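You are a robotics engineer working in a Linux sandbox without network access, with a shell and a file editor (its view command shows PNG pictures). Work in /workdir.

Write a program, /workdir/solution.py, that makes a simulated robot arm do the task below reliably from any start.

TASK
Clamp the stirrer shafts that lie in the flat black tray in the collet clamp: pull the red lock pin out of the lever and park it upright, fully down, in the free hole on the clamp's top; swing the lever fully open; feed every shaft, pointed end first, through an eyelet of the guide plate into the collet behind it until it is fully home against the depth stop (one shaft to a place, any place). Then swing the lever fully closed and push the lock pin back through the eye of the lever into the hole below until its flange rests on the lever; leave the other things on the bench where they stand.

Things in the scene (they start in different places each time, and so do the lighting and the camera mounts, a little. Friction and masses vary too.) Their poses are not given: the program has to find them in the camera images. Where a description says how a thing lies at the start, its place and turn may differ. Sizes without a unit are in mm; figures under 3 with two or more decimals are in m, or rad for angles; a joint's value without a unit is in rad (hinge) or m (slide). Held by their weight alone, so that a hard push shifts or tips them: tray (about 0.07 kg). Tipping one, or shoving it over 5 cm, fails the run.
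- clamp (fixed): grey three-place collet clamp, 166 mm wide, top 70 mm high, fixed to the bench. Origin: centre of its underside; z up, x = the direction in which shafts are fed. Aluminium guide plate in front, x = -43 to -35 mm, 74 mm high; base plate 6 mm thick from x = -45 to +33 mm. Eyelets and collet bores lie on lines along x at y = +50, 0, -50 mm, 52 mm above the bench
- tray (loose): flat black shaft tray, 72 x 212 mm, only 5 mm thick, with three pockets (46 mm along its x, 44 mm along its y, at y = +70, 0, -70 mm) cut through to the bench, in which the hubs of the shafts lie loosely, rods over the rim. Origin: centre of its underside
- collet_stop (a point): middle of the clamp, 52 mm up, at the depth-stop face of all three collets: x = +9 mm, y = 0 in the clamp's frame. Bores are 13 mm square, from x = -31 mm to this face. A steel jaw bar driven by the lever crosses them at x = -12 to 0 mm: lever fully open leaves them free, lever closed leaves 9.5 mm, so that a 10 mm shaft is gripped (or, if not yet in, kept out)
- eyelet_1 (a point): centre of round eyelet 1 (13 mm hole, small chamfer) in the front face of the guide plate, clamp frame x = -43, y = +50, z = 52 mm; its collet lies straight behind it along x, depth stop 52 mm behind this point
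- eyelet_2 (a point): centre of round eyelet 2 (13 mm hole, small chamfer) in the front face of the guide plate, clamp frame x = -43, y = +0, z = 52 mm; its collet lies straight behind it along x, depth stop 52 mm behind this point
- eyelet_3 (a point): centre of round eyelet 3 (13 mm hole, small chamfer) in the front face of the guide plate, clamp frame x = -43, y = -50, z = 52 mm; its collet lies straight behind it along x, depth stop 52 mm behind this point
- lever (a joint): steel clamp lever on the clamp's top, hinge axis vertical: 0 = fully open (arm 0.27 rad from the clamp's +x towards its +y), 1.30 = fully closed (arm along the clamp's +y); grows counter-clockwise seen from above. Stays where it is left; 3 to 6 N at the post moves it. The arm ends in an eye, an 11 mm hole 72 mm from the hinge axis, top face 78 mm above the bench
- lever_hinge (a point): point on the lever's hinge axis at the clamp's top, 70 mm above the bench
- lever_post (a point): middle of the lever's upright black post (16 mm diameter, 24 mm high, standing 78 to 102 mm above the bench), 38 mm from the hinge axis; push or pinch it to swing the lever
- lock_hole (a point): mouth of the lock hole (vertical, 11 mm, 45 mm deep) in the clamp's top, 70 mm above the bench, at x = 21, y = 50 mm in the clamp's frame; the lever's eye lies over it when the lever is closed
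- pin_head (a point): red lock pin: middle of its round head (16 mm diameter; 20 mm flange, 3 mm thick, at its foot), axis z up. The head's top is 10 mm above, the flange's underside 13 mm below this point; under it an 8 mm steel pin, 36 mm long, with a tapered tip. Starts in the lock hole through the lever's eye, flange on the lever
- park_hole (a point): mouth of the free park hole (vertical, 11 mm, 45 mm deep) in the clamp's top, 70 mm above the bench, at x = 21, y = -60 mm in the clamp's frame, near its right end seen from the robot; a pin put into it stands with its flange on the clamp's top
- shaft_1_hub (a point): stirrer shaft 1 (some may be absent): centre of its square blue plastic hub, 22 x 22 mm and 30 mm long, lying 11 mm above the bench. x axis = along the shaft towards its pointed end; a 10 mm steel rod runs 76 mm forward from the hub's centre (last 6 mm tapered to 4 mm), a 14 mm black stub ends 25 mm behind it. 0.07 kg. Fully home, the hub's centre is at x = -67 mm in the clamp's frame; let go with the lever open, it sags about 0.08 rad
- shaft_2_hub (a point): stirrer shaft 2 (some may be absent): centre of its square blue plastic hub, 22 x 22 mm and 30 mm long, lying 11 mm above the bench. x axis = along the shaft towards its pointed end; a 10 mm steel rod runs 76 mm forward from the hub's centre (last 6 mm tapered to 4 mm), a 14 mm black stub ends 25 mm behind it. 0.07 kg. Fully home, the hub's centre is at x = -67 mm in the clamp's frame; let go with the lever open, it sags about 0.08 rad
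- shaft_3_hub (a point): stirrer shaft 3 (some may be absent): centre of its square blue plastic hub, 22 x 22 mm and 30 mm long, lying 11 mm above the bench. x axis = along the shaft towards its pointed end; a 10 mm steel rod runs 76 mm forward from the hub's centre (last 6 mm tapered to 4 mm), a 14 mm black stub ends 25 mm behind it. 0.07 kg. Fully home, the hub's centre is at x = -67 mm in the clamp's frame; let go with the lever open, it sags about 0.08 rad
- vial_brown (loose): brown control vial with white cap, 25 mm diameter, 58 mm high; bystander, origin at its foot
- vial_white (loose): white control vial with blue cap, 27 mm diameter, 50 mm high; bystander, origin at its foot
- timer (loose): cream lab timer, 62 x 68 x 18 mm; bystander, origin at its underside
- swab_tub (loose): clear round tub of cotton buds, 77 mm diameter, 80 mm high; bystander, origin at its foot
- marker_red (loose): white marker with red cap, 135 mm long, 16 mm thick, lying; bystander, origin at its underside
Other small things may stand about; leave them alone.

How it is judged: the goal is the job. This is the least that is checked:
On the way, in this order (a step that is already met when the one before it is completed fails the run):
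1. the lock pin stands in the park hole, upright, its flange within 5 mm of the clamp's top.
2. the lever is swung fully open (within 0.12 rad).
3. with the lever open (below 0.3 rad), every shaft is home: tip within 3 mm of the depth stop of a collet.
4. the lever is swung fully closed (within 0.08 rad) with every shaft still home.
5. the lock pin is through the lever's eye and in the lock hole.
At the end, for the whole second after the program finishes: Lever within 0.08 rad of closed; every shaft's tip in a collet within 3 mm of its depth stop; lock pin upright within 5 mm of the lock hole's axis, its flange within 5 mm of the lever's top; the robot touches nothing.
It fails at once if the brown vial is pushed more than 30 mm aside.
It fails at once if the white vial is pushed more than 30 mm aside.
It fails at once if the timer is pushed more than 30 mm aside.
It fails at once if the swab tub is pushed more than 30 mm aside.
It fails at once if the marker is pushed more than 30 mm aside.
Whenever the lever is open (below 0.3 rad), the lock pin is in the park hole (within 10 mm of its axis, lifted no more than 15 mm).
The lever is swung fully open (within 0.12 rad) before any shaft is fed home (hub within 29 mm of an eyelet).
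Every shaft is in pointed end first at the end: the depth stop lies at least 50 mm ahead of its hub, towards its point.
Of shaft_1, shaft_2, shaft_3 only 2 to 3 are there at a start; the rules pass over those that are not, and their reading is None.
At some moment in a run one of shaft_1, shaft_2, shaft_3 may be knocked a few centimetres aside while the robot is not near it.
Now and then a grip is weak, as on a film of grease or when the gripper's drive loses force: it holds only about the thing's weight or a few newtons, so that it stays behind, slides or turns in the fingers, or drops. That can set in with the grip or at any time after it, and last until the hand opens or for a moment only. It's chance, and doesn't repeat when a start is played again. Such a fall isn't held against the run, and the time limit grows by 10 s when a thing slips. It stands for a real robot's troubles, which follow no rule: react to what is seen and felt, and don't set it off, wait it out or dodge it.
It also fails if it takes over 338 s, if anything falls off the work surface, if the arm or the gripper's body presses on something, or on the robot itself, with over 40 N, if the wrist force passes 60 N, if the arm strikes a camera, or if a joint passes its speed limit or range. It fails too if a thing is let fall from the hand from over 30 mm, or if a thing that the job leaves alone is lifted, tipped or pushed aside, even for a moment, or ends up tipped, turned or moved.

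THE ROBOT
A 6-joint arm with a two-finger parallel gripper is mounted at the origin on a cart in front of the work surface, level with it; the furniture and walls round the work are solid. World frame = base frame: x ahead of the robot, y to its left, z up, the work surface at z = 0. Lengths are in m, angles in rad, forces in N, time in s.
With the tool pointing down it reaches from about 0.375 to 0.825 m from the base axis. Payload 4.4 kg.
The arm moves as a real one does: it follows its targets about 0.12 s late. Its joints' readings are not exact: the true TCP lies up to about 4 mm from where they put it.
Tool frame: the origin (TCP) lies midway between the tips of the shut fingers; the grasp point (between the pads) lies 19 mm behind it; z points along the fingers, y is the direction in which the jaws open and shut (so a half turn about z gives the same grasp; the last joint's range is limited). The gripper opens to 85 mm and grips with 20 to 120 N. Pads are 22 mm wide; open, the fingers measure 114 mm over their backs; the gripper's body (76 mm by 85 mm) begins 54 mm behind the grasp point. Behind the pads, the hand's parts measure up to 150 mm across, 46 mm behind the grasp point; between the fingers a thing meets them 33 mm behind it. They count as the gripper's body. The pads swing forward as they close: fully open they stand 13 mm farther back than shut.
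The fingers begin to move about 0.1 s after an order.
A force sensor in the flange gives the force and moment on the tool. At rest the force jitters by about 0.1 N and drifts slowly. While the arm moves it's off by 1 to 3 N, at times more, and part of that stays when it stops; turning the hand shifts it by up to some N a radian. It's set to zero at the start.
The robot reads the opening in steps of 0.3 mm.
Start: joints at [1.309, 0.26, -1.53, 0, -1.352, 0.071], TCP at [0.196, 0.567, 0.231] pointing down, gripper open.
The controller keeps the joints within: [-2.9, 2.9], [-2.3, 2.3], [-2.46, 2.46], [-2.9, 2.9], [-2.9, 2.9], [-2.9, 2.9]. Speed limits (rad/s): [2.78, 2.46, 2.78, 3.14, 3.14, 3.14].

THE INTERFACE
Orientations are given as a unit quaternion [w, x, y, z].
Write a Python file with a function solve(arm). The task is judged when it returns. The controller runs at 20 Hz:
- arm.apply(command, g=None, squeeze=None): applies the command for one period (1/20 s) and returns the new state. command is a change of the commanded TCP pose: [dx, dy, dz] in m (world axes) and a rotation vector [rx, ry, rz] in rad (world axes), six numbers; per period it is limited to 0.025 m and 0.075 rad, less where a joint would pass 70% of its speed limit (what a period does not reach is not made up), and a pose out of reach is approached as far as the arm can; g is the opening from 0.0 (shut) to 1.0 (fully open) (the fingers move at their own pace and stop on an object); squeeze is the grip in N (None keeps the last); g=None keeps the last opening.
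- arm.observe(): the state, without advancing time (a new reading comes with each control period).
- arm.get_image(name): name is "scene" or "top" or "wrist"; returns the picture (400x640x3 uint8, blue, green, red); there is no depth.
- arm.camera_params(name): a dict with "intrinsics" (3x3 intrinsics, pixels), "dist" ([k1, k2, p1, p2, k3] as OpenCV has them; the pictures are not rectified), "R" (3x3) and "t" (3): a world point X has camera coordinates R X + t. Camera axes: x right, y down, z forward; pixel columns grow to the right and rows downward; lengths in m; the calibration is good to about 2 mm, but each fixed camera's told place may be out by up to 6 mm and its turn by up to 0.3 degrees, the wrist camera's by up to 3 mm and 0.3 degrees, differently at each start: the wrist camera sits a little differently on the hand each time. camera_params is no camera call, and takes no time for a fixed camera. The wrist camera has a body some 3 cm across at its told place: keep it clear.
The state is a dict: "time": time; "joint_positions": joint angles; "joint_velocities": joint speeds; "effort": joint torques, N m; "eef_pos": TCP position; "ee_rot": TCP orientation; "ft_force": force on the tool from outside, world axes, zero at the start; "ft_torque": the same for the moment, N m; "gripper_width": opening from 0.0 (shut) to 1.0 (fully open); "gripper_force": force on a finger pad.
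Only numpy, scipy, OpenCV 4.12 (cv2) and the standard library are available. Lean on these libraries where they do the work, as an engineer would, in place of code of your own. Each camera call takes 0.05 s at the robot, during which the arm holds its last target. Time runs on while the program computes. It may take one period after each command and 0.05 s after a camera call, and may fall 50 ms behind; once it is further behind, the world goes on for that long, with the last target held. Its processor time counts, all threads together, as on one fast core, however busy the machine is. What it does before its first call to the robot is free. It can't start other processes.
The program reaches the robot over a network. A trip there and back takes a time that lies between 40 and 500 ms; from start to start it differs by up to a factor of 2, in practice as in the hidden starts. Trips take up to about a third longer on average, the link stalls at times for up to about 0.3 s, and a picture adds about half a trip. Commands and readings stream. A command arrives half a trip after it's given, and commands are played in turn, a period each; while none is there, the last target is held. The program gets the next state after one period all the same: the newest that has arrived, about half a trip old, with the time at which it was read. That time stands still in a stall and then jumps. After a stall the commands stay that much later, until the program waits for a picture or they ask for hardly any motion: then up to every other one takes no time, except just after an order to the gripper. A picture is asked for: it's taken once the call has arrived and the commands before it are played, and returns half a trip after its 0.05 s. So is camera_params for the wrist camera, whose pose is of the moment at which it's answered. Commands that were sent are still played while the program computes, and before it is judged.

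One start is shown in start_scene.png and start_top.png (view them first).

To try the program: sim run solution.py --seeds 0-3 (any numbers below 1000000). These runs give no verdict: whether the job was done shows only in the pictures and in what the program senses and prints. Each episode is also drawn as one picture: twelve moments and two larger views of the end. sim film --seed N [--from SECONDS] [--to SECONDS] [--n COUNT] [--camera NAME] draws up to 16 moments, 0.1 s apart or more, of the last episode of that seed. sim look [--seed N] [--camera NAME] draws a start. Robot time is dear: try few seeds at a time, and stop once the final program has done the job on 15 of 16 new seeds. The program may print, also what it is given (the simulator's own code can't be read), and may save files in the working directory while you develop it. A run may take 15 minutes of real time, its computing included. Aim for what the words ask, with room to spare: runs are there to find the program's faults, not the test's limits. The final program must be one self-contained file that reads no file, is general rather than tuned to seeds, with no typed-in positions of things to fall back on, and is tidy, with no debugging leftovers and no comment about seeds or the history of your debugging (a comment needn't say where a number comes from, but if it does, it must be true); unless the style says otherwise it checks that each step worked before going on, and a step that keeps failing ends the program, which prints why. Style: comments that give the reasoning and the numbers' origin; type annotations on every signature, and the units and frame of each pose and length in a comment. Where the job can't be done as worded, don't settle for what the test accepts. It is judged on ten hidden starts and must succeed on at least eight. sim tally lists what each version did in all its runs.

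View /workdir/start_scene.png

View /workdir/start_top.png

```bash
cd /workdir; ls -la; sim --help; sim run --help; sim film --help; sim look --help; nproc; python3 -V
```

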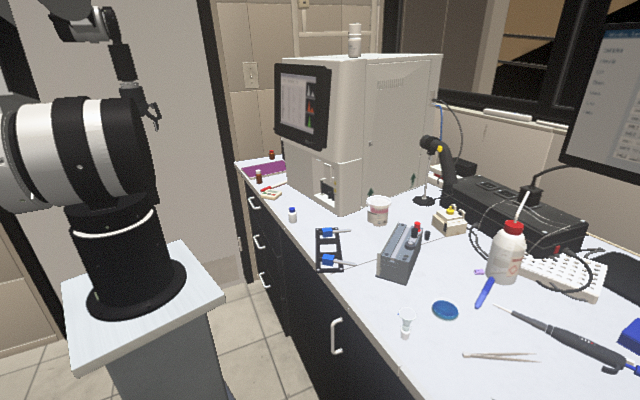

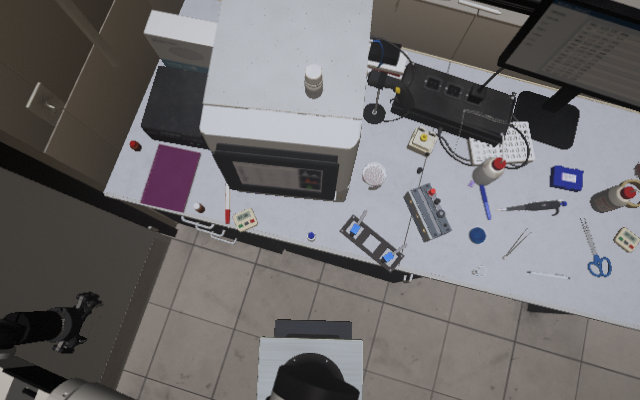

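```text
total 788
drwxr-xr-x  3 agent agent   4096 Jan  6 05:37 .
drwxr-xr-x 23 root  root    4096 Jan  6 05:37 ..
drwxr-xr-x  2 agent agent   4096 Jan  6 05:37 pics
-rw-r--r--  1 agent agent 452102 Jan  1  1970 start_scene.png
-rw-r--r--  1 agent agent 336213 Jan  1  1970 start_top.png
usage: sim [-h] {run,look,film,tally} ...

positional arguments:
  {run,look,film,tally}

options:
  -h, --help            show this help message and exit
usage: sim run [-h] [--seeds SEEDS] [--film] program

positional arguments:
  program

options:
  -h, --help     show this help message and exit
  --seeds SEEDS
  --film
usage: sim film [-h] [--seed SEED] [--from START] [--to STOP] [--n N]
                [--camera CAMERA]

options:
  -h, --help       show this help message and exit
  --seed SEED
  --from START
  --to STOP
  --n N
  --camera CAMERA
usage: sim look [-h] [--seed SEED] [--camera CAMERA]

options:
  -h, --help       show this help message and exit
  --seed SEED
  --camera CAMERA
4
Python 3.13.15
```

```bash
cd /workdir; for s in 1 2 3 4 5 6; do sim look --seed $s --camera top; done; sim look --seed 1 --camera wrist; sim look --seed 1; ls -la pics; sim tally; python3 -c "import cv2,scipy,numpy;print(cv2.__version__,scipy.__version__,numpy.__version__)"; pip list 2>/dev/null
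```

```text
picture: /workdir/pics/look_1.png
picture: /workdir/pics/look_2.png
picture: /workdir/pics/look_3.png
picture: /workdir/pics/look_4.png
picture: /workdir/pics/look_5.png
picture: /workdir/pics/look_6.png
picture: /workdir/pics/look_7.png
picture: /workdir/pics/look_8.png
total 2784
drwxr-xr-x 2 agent agent   4096 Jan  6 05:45 .
drwxr-xr-x 3 agent agent   4096 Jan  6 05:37 ..
-rw-r--r-- 1 agent agent 341535 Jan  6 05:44 look_1.png
-rw-r--r-- 1 agent agent 342164 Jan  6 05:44 look_2.png
-rw-r--r-- 1 agent agent 342076 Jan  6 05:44 look_3.png
-rw-r--r-- 1 agent agent 333869 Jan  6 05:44 look_4.png
-rw-r--r-- 1 agent agent 339359 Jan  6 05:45 look_5.png
-rw-r--r-- 1 agent agent 336051 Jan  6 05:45 look_6.png
-rw-r--r-- 1 agent agent 326197 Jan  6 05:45 look_7.png
-rw-r--r-- 1 agent agent 466155 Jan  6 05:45 look_8.png
no runs yet
4.12.0 1.16.1 2.3.5
```

```bash
cd /workdir; mkdir -p dev; python3 -c "
import cv2,numpy as np
I=[cv2.resize(cv2.imread(f'pics/look_{i}.png')[110:310,280:540],None,fx=2.5,fy=2.5,interpolation=cv2.INTER_CUBIC) for i in range(1,7)]
cv2.imwrite('dev/m.png',np.vstack([np.hstack(I[:3]),np.hstack(I[3:])]))"
```

View /workdir/dev/m.png

View /workdir/pics/look_7.png

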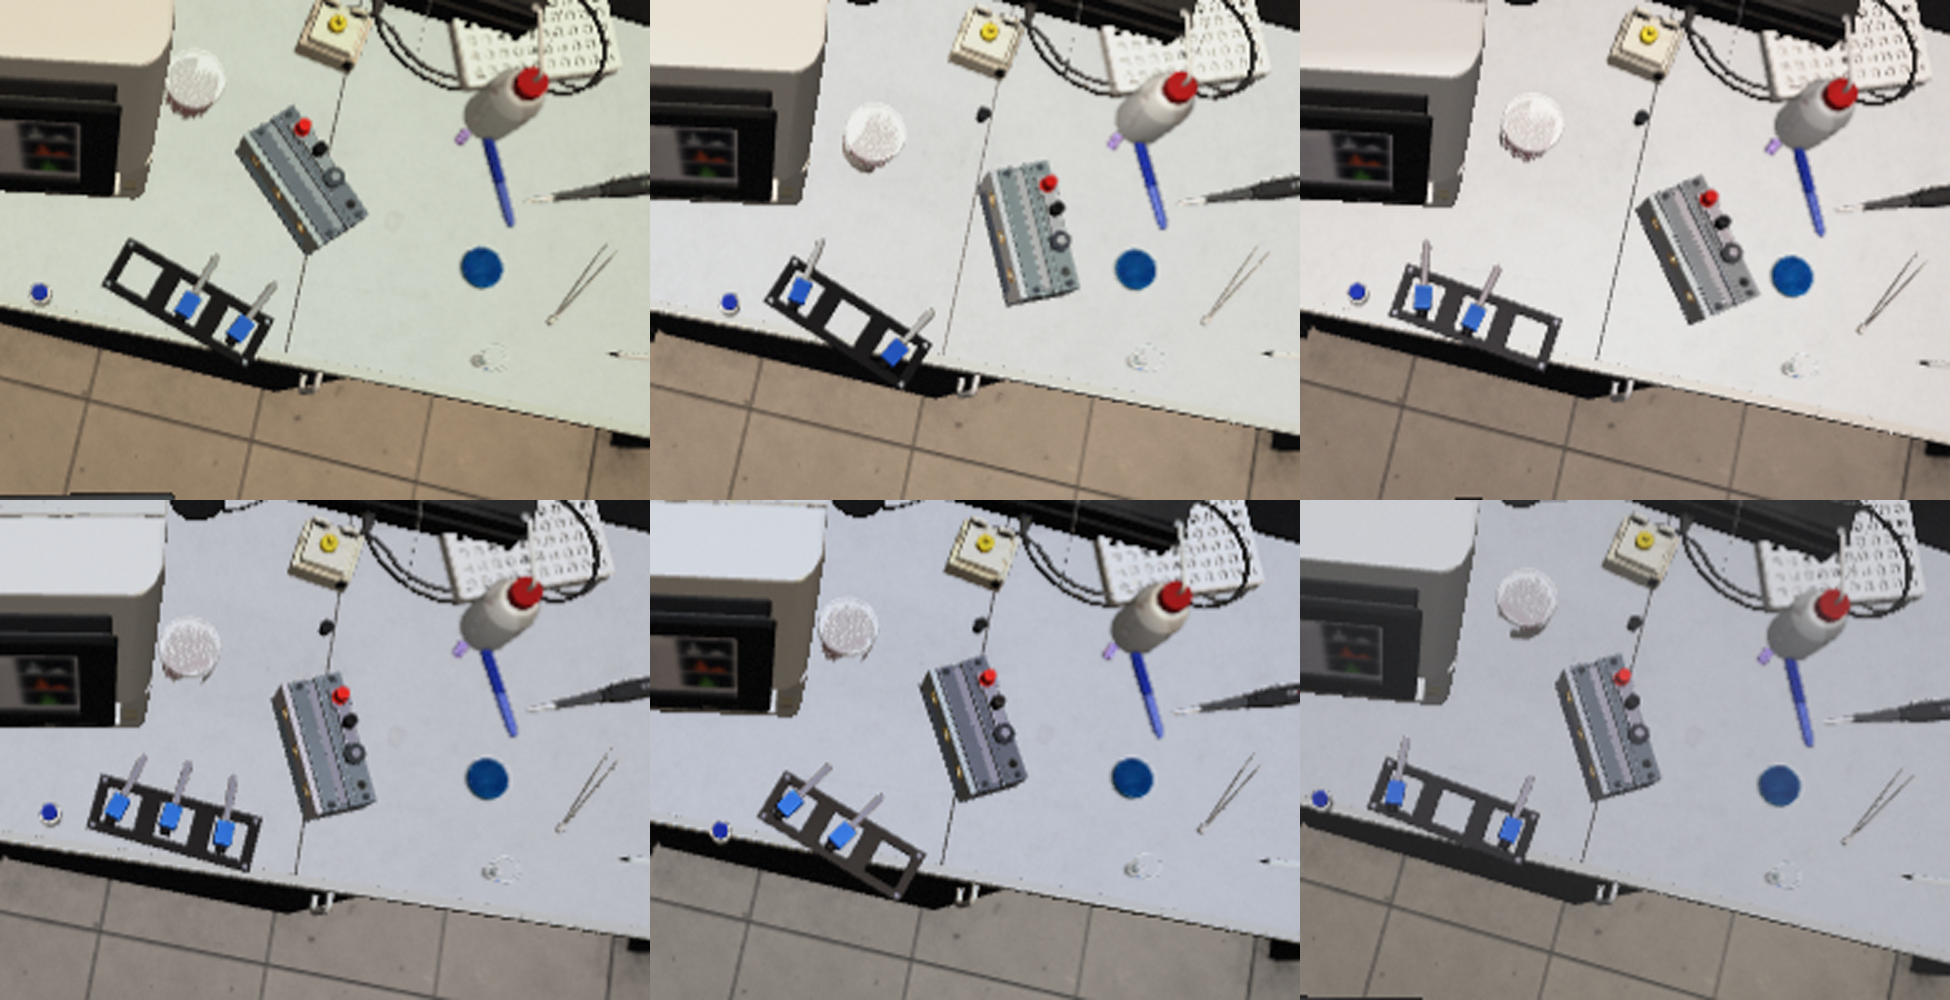

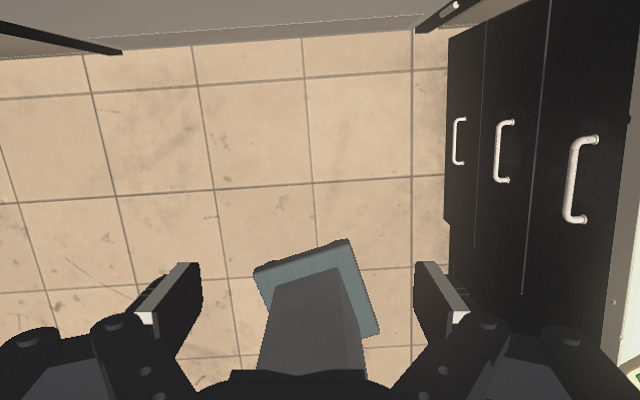

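```bash
cd /workdir; cat > dev/p0.py <<'E'
import numpy as np, pickle
from scipy.spatial.transform import Rotation as Ro
def solve(arm):
    np.set_printoptions(precision=4,suppress=True)
    s=arm.observe(); print(s)
    q=s['ee_rot']; R=Ro.from_quat(q,scalar_first=True).as_matrix(); print(R)
    D={}
    for n in ['scene','top','wrist']:
        c=arm.camera_params(n); print(n,c, 'pos',-np.array(c['R']).T@np.array(c['t']),arm.observe()['time'])
        D[n]=(arm.get_image(n),c); print(arm.observe()['time'])
    print(R.T@np.array(c['R']).T, R.T@(-np.array(c['R']).T@np.array(c['t'])-s['eef_pos']))
    pickle.dump(D,open('/workdir/dev/p0.pkl','wb'))
    for i in range(30):
        s=arm.apply([0,0,0.005 if i<10 else 0,0,0,0],g=0.0); print(s['time'],s['eef_pos'],s['gripper_width'],s['gripper_force'],s['ft_force'],s['joint_positions'])
E
time sim run dev/p0.py --seeds 0; ls dev
```

```text
seed 0: ran (4.12 s)
  peaks (forces smoothed over 0.04 s; joint_speed as a share of its limit): {'wrist_N': 0.81, 'joint_speed': 0.07}
  printed:
    {'time': 0.0, 'joint_positions': array([ 1.3092,  0.2605, -1.5304,  0.0001, -1.3517,  0.0713]), 'joint_velocities': array([ 0.0018, -0.0011, -0.0042, -0.0014, -0.0022, -0.0004]), 'effort': array([  0.0015, -56.0267,  46.6594,  -1.3268,  -0.0131,   0.0048]), 'eef_pos': array([0.1959, 0.5668, 0.2307]), 'ee_rot': array([ 0.0003,  0.8145,  0.5802, -0.0004]), 'ft_force': array([0., 0., 0.]), 'ft_torque': array([-0.0001, -0.0012,  0.0007]), 'gripper_force': 0.0, 'gripper_width': 1.0000936768149882}
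    [[ 0.3267  0.9451 -0.0003]
     [ 0.9451 -0.3267 -0.001 ]
     [-0.0011 -0.     -1.    ]]
    scene {'intrinsics': array([[316.1623,   0.    , 322.657 ],
           [  0.    , 316.1623, 199.5638],
           [  0.    ,   0.    ,   1.    ]]), 'dist': array([0.0045, 0.    , 0.    , 0.    , 0.    ]), 'R': array([[ 0.7863, -0.6171, -0.0296],
           [-0.2838, -0.3183, -0.9045],
           [ 0.5487,  0.7197, -0.4254]]), 't': array([-0.4447,  0.2123,  0.793 ])} pos [-0.0252 -0.7776  0.5162] 0.0
    0.2417
    top {'intrinsics': array([[431.4753,   0.    , 318.5519],
           [  0.    , 431.4753, 200.7375],
           [  0.    ,   0.    ,   1.    ]]), 'dist': array([-0.0221,  0.    ,  0.    ,  0.    ,  0.    ]), 'R': array([[-0.0045, -1.    ,  0.001 ],
           [-0.9788,  0.0042, -0.2047],
           [ 0.2047, -0.0019, -0.9788]]), 't': array([-0.0108,  0.565 ,  1.2802])} pos [ 0.291  -0.0108  1.3688] 0.2417
    0.575
    wrist {'intrinsics': array([[355.5081,   0.    , 321.2333],
           [  0.    , 355.5081, 200.5922],
           [  0.    ,   0.    ,   1.    ]]), 'dist': array([0.0063, 0.    , 0.    , 0.    , 0.    ]), 'R': array([[ 0.945 , -0.3271,  0.0002],
           [-0.3142, -0.9078,  0.2777],
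           [-0.0907, -0.2625, -0.9607]]), 't': array([-0.0037,  0.5398,  0.5444])} pos [0.2225 0.6317 0.3731] 0.775
    1.1083
    [[-0.0004 -0.9609 -0.2767]
     [ 1.     -0.0004  0.0001]
     [-0.0002 -0.2767  0.9609]] [ 0.07    0.0039 -0.1424]
    1.1333 [0.1959 0.5668 0.2307] 1.0000936768149882 0.0 [0.0922 0.0801 0.016 ] [ 1.3092  0.2605 -1.5304  0.0001 -1.3517  0.0713]
    1.1833 [0.1959 0.5668 0.2307] 1.0000936768149882 0.0 [ 0.0834 -0.1594 -0.0294] [ 1.3092  0.2605 -1.5304  0.0001 -1.3517  0.0713]
    1.225 [0.1959 0.5668 0.2307] 1.0000936768149882 0.0 [ 0.09   -0.1119  0.1889] [ 1.3092  0.2605 -1.5304  0.0001 -1.3517  0.0713]
    1.2917 [0.1959 0.5668 0.2307] 1.0000936768149882 0.0 [ 0.0759 -0.1402 -0.0241] [ 1.3092  0.2605 -1.5304  0.0001 -1.3517  0.0713]
    1.3417 [0.1959 0.5668 0.2307] 1.0000936768149882 0.0 [ 0.1978 -0.0614 -0.1834] [ 1.3092  0.2605 -1.5304  0.0001 -1.3517  0.0713]
    1.375 [0.1959 0.5668 0.2307] 1.0000936768149882 0.0 [ 0.082  -0.2041 -0.5116] [ 1.3092  0.2605 -1.5304  0.0001 -1.3517  0.0713]
    1.4583 [0.1956 0.5655 0.2329] 0.8949882903981264 0.0 [ 0.0133 -0.3526 -1.6116] [ 1.3092  0.2604 -1.5263  0.0001 -1.3607  0.0713]
    1.475 [0.1955 0.5652 0.2339] 0.8695081967213115 0.0 [-0.2265 -0.0824 -1.0219] [ 1.3092  0.2601 -1.5246  0.0001 -1.3639  0.0713]
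    1.525 [0.1955 0.5651 0.2382] 0.7898829039812646 0.0 [-0.7137  0.305  -0.5668] [ 1.3092  0.2588 -1.5176  0.0001 -1.3735  0.0713]
    1.575 [0.1957 0.5659 0.244 ] 0.7070725995316159 0.0 [-0.594   0.4523 -0.7136] [ 1.3092  0.2563 -1.5091  0.0001 -1.383   0.0713]
    1.6417 [0.196  0.5671 0.2528] 0.5892271662763465 0.0 [0.6051 0.1411 1.1796] [ 1.3092  0.2517 -1.4971  0.0001 -1.3958  0.0713]
    1.7083 [0.1963 0.568  0.2614] 0.4681967213114754 0.0 [ 0.371   0.499  -0.2322] [ 1.3092  0.2464 -1.4864  0.0001 -1.4079  0.0713]
    1.7583 [0.1963 0.5682 0.2672] 0.37583138173302105 0.0 [-0.2469  0.3699 -0.6735] [ 1.3092  0.2427 -1.4793  0.0001 -1.4167  0.0713]
    1.8083 [0.1964 0.5685 0.2718] 0.2834660421545667 0.0 [-0.1811  0.5942 -0.32  ] [ 1.3092  0.2398 -1.4737  0.0001 -1.4232  0.0713]
    1.8333 [0.1964 0.5684 0.2737] 0.23569086651053864 0.0 [-0.0118  0.4498 -0.0555] [ 1.3092  0.2387 -1.4714  0.0001 -1.4265  0.0713]
    1.875 [0.1962 0.5678 0.2765] 0.15925058548009366 0.0 [-0.0152  0.1443 -0.3151] [ 1.3092  0.2372 -1.4675  0.0001 -1.433   0.0713]
    1.9417 [0.1961 0.5675 0.2804] 0.03822014051522248 0.0 [ 0.6227  0.0605 -0.1522] [ 1.3092  0.236  -1.4614  0.0001 -1.4415  0.0713]
    2.0 [0.1963 0.568  0.2823] 0.0 0.0 [ 0.0378  0.2234 -0.005 ] [ 1.3092  0.2358 -1.4578  0.0001 -1.4442  0.0713]
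    2.0417 [0.1963 0.5682 0.2829] 0.0 0.0 [ 0.0249  0.4775 -0.3189] [ 1.3092  0.2358 -1.4567  0.0001 -1.4451  0.0713]
    2.0917 [0.1962 0.568  0.2829] 0.0 0.0 [-0.0909  0.1731 -0.8483] [ 1.3092  0.2358 -1.4567  0.0001 -1.4457  0.0713]
    2.15 [0.1962 0.5679 0.2829] 0.0 0.0 [-0.2474  0.4735 -0.9117] [ 1.3092  0.2358 -1.4567  0.0001 -1.446   0.0713]
    2.1833 [0.1962 0.5678 0.2829] 0.0 0.0 [-0.3444  0.5547 -0.6069] [ 1.3092  0.2358 -1.4567  0.0001 -1.4461  0.0713]
    2.225 [0.1962 0.5678 0.2829] 0.0 0.0 [-0.336   0.5314 -0.5814] [ 1.3092  0.2358 -1.4567  0.0001 -1.4462  0.0713]
    2.3 [0.1962 0.5678 0.2829] 0.0 0.0 [-0.3551  0.4916 -0.729 ] [ 1.3092  0.2358 -1.4567  0.0001 -1.4462  0.0713]
    2.325 [0.1962 0.5678 0.2829] 0.0 0.0 [-0.2186  0.2542 -0.7868] [ 1.3092  0.2358 -1.4567  0.0001 -1.4462  0.0713]
    2.375 [0.1962 0.5678 0.2829] 0.0 0.0 [-0.2879  0.3006 -0.6805] [ 1.3092  0.2358 -1.4567  0.0001 -1.4462  0.0713]
    2.4417 [0.1962 0.5678 0.2829] 0.0 0.0 [-0.3253  0.4738 -0.7142] [ 1.3092  0.2358 -1.4567  0.0001 -1.4463  0.0713]
    2.4917 [0.1962 0.5678 0.2829] 0.0 0.0 [-0.2306  0.2197 -0.8294] [ 1.3092  0.2358 -1.4567  0.0001 -1.4463  0.0713]
    2.5417 [0.1962 0.5678 0.2829] 0.0 0.0 [-0.345   0.3491 -0.8202] [ 1.3092  0.2358 -1.4567  0.0001 -1.4463  0.0713]
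    2.5917 [0.1962 0.5678 0.2829] 0.0 0.0 [-0.2176  0.4632 -0.8569] [ 1.3092  0.2358 -1.4567  0.0001 -1.4463  0.0713]
seed 0 drawn, picture: /workdir/pics/film_1_0.png
1 run
m.png
p0.pkl
p0.py

real	0m9.316s
user	0m0.020s
sys	0m0.010s
```

```bash
cd /workdir; cat > dev/o.py <<'E'
import pickle,cv2,numpy as np
D=pickle.load(open('dev/p0.pkl','rb'))
im,c=D['top']
xs=np.arange(1.0,0.1,-0.001); ys=np.arange(0.8,-0.8,-0.001)
X,Y=np.meshgrid(xs,ys,indexing='ij')
P=np.stack([X,Y,0*X],-1).reshape(-1,3)
uv=cv2.projectPoints(P,cv2.Rodrigues(c['R'])[0],c['t'],c['intrinsics'],c['dist'])[0].reshape(*X.shape,2).astype('f4')
o=cv2.remap(im,uv[...,0],uv[...,1],cv2.INTER_CUBIC)
for i in range(0,900,100): cv2.line(o,(0,i),(1600,i),(0,255,0));cv2.putText(o,'%.1f'%xs[i],(0,i+14),0,.5,(0,255,255))
for i in range(0,1600,100): cv2.line(o,(i,0),(i,900),(0,255,0));cv2.putText(o,'%.1f'%ys[i],(i,890),0,.5,(0,255,255))
cv2.imwrite('dev/m.png',o)
def ray(n,p):
    c=D[n][1]; u=cv2.undistortPoints(np.array([[p]],float),c['intrinsics'],c['dist'])[0,0]
    d=c['R'].T@[*u,1]; return -c['R'].T@c['t'],d/np.linalg.norm(d)
def tri(a,b):
    A=0;B=0
    for o,d in (ray('top',a),ray('scene',b)):
        M=np.eye(3)-np.outer(d,d);A=A+M;B=B+M@o
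    return np.linalg.solve(A,B)
print('bottle cap',tri((499,164),(514,226)),'an corner',tri((360,124),(350,60)),'vialtop',tri((314,73),(355,24)))
cv2.imwrite('dev/m2.png',np.vstack([D['top'][0],D['scene'][0]]))
E
python3 dev/o.py
```

View /workdir/dev/m.png

```text
bottle cap [ 0.6576938  -0.55146434  0.15600324] an corner [ 0.62729345 -0.09112509  0.49685666] vialtop [ 0.71063789 -0.00237502  0.58552885]
```

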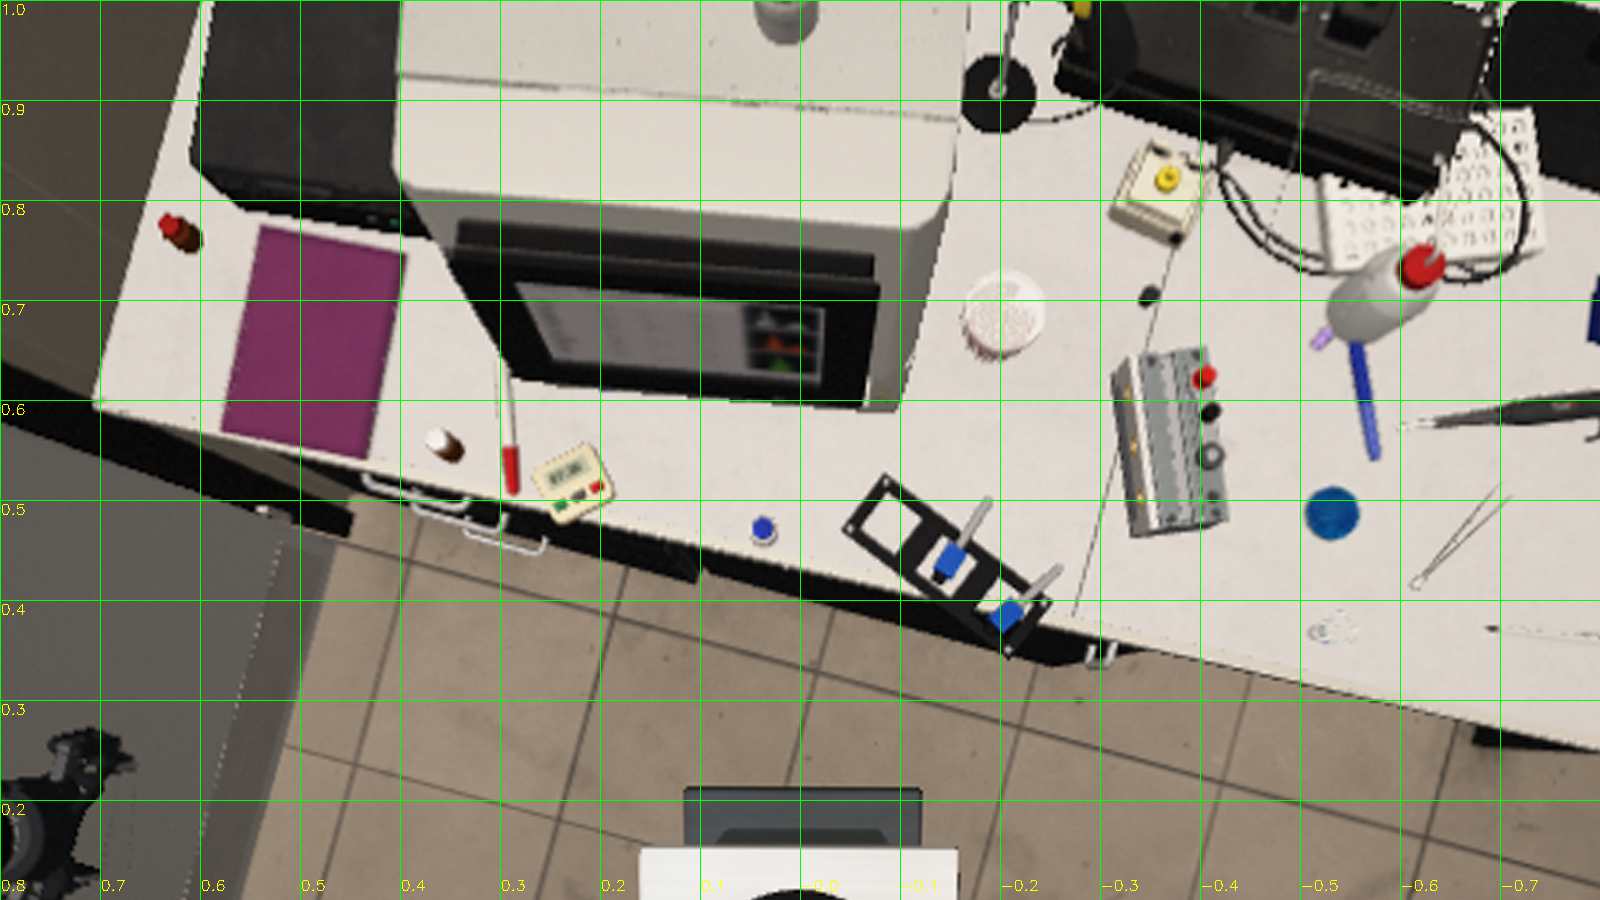

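```bash
cd /workdir; cat > dev/p1.py <<'E'
import numpy as np, pickle
from scipy.spatial.transform import Rotation as Ro
def down(yaw,tilt=0): return Ro.from_euler('z',yaw)*Ro.from_euler('x',np.pi)*Ro.from_euler('y',tilt)
def solve(arm):
    np.set_printoptions(precision=4,suppress=True,linewidth=200)
    s=arm.observe(); P=[s['eef_pos'].copy(),Ro.from_quat(s['ee_rot'],scalar_first=True)]
    L=[];S=[]
    def step(p,R,g=None):
        s=arm.apply([*(p-P[0]),*(R*P[1].inv()).as_rotvec()],g=g);P[0]=p;P[1]=R;L.append((p,R.as_quat(),s))
    def move(p,R,g=None):
        p=np.array(p);p0,R0=P;w=(R*R0.inv()).as_rotvec()
        n=int(max(np.linalg.norm(p-p0)/.15,np.linalg.norm(w)/.7,.5)*20)
        for i in range(1,n+1):
            u=.5-.5*np.cos(np.pi*i/n);step(p0+u*(p-p0),Ro.from_rotvec(u*w)*R0,g)
    def snap(g=None):
        for i in range(20 if g is not None else 12): step(*P,g)
        im=arm.get_image('wrist');c=arm.camera_params('wrist');s=arm.observe()
        R=Ro.from_quat(s['ee_rot'],scalar_first=True)
        print(s['time'],(s['eef_pos']-P[0])*1e3,(R*P[1].inv()).as_rotvec(),R.inv().apply(-c['R'].T@c['t']-s['eef_pos'])*1e3,(R.inv()*Ro.from_matrix(c['R'].T)).as_rotvec(),s['ft_force'],s['joint_positions'],s['gripper_width'])
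        S.append((im,c,s))
    move([.42*np.cos(1.2),.42*np.sin(1.2),.25],down(1.2))
    for i in range(1,61):
        a=1.2-1.65*(.5-.5*np.cos(np.pi*i/60));step(np.array([.42*np.cos(a),.42*np.sin(a),.25]),down(a))
    snap()
    move([.41,-.16,.10],down(-.6));snap()
    cy=-1.40; c=np.array([.55,-.355,0]); Rc=Ro.from_euler('z',cy)
    move(c+Rc.apply([-.15,0,.12]),down(cy,.3));snap()
    move(c+Rc.apply([-.15,0,.06]),down(cy));snap()
    move(c+Rc.apply([-.12,0,.13]),down(cy))
    move(c+Rc.apply([-.04,0,.13]),down(cy));snap()
    move(c+Rc.apply([-.0,-.04,.14]),down(cy+1.57));snap()
    move(c+Rc.apply([.021,.05,.125]),down(cy+1.57));snap(.4)
    move(c+Rc.apply([.021,-.06,.125]),down(cy+1.57));snap(0.)
    move(c+Rc.apply([-.0,.04,.14]),down(cy-1.2),1.);snap()
    pickle.dump((S,L),open('/workdir/dev/p1.pkl','wb'))
E
sim run dev/p1.py --seeds 0; python3 -c "
import pickle,cv2,numpy as np
S,L=pickle.load(open('dev/p1.pkl','rb'));I=[s[0] for s in S]
cv2.imwrite('dev/m.png',np.vstack([np.hstack(I[i:i+3]) for i in (0,3,6)]))"
```

View /workdir/dev/m.png

```text
seed 0: stopped at 10.29 s: the arm or the gripper's body pressed on something with over 40 N (arm wrist1 on analyzer_c3) (10.29 s)
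  peaks (forces smoothed over 0.04 s; joint_speed as a share of its limit): {'wrist_N': 2.59, 'joint_speed': 0.48}
  printed:
    5.225 [-0.3227  0.5577  0.4689] [ 0.     -0.0002  0.    ] [  69.9565    3.9254 -142.4344] [-0.2202 -0.22    1.56  ] [  8.197  -13.6752  -0.3772] [-0.3472 -0.2367 -1.9928  0.0001 -1.3853  0.1028] 1.0000936768149882
    7.3333 [-0.3881  0.5821  0.3927] [-0.0001 -0.0006 -0.0003] [  69.9563    3.9246 -142.4342] [-0.2202 -0.22    1.56  ] [  7.2463 -15.0265  -0.3066] [-0.2739 -0.0243 -2.1144  0.0001 -1.0508  0.3264] 1.0000936768149882
    9.7083 [0.8488 0.5702 1.7177] [-0.0012 -0.0025  0.0006] [  69.956     3.9244 -142.4341] [-0.2202 -0.22    1.56  ] [  1.2889 -20.8312   2.9441] [-0.1195  0.1657 -1.9447 -0.3515 -0.9699  1.4716] 1.0000936768149882
seed 0 drawn, picture: /workdir/pics/film_2_0.png
1 run
Traceback (most recent call last):
  File "<string>", line 3, in <module>
    S,L=pickle.load(open('dev/p1.pkl','rb'));I=[s[0] for s in S]
                    ~~~~^^^^^^^^^^^^^^^^^^^
FileNotFoundError: [Errno 2] No such file or directory: 'dev/p1.pkl'
```

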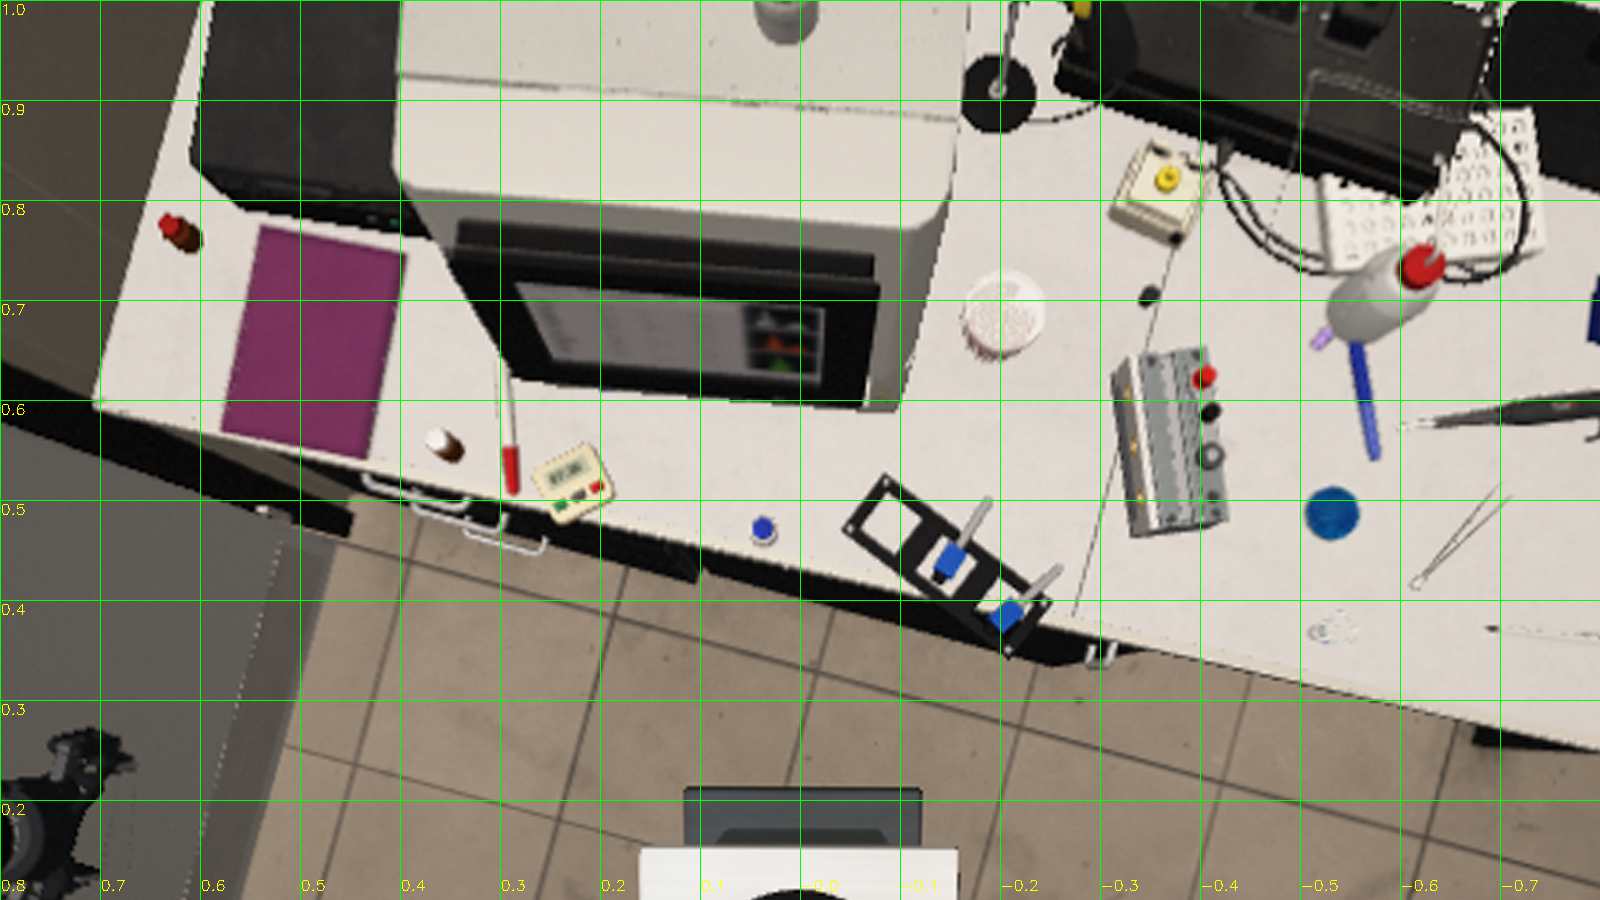

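View /workdir/pics/film_2_0.png

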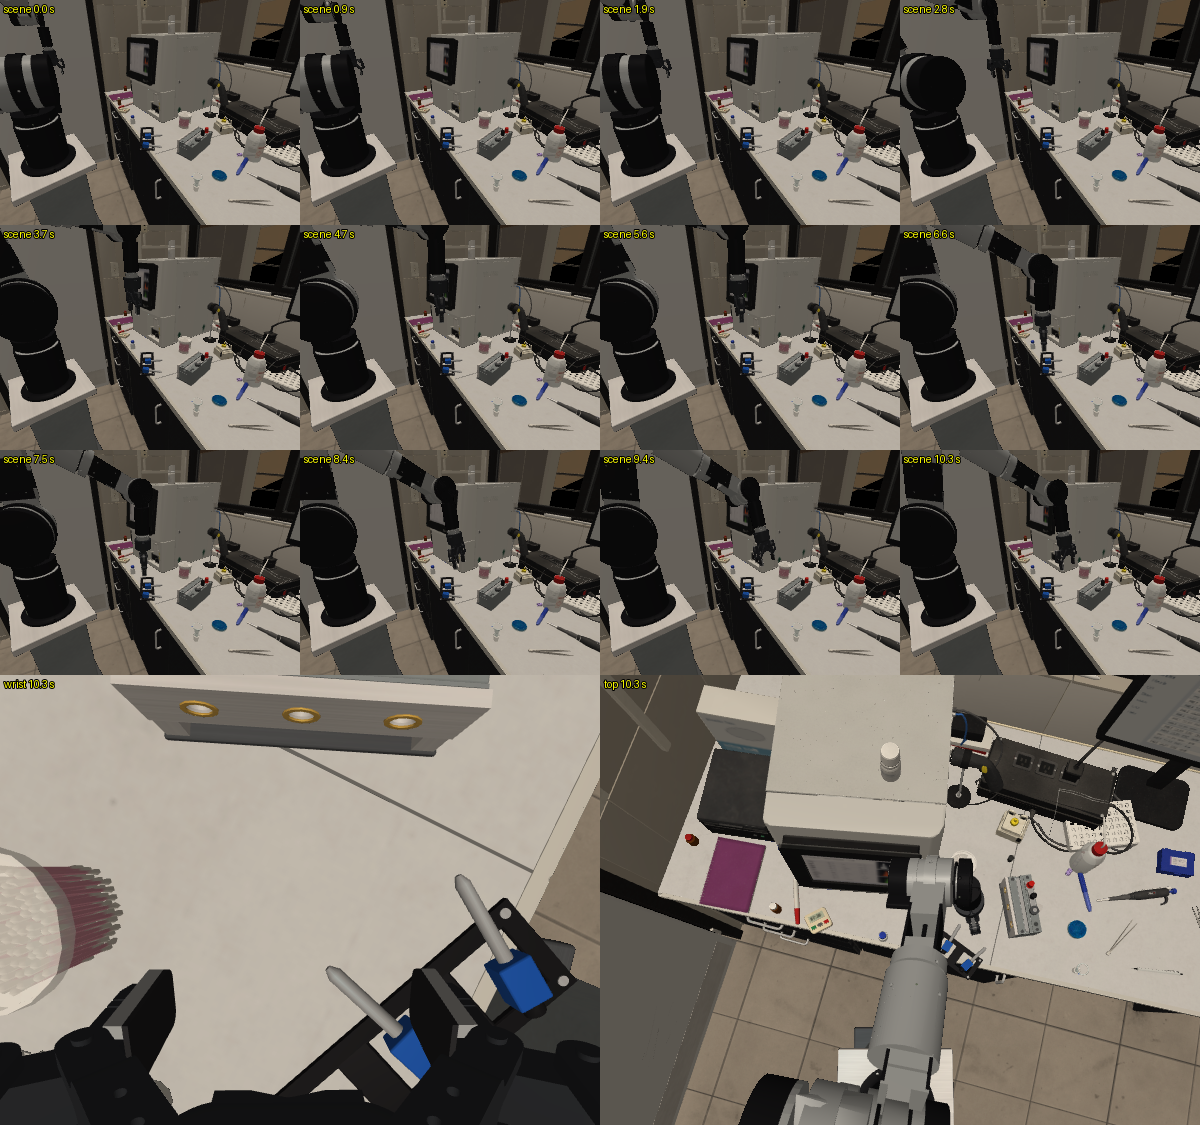

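```bash
cd /workdir; for s in $(seq 7 36); do sim look --seed $s --camera top >/dev/null; done; cat > dev/o2.py <<'E'
exec(open('dev/o.py').read().split("for i in range(0,900")[0])
sift=cv2.SIFT_create();k0,d0=sift.detectAndCompute(im,None)
T=[]
for s in range(1,37):
    J=cv2.imread(f'pics/look_{s if s<7 else s+2}.png');k,d=sift.detectAndCompute(J,None)
    m=[a for a,b in cv2.BFMatcher().knnMatch(d0,d,k=2) if a.distance<.7*b.distance]
    H,_=cv2.findHomography(np.float32([k0[a.queryIdx].pt for a in m]),np.float32([k[a.trainIdx].pt for a in m]),cv2.RANSAC,1.5)
    u=cv2.perspectiveTransform(uv[230:700,700:1400].copy(),H);o=cv2.remap(J,u[...,0],u[...,1],cv2.INTER_CUBIC)
    for i in range(70,470,100): cv2.line(o,(0,i),(700,i),(0,255,0))
    for i in range(0,700,100): cv2.line(o,(i,0),(i,900),(0,255,0))
    cv2.putText(o,str(s),(5,460),0,1.5,(0,255,255),3)
    T.append(cv2.resize(o,(329,221),interpolation=cv2.INTER_AREA))
cv2.imwrite('dev/m.png',np.vstack([np.hstack(T[i:i+6]) for i in range(0,36,6)]))
a=cv2.resize(D['top'][0][80:230,180:400],None,fx=4,fy=4,interpolation=cv2.INTER_CUBIC);b=cv2.resize(D['scene'][0][40:240,240:460],None,fx=4,fy=4,interpolation=cv2.INTER_CUBIC)
cv2.imwrite('dev/m2.png',np.vstack([a,b]))
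E
python3 dev/o2.py
```

View /workdir/dev/m.png

View /workdir/dev/m2.png

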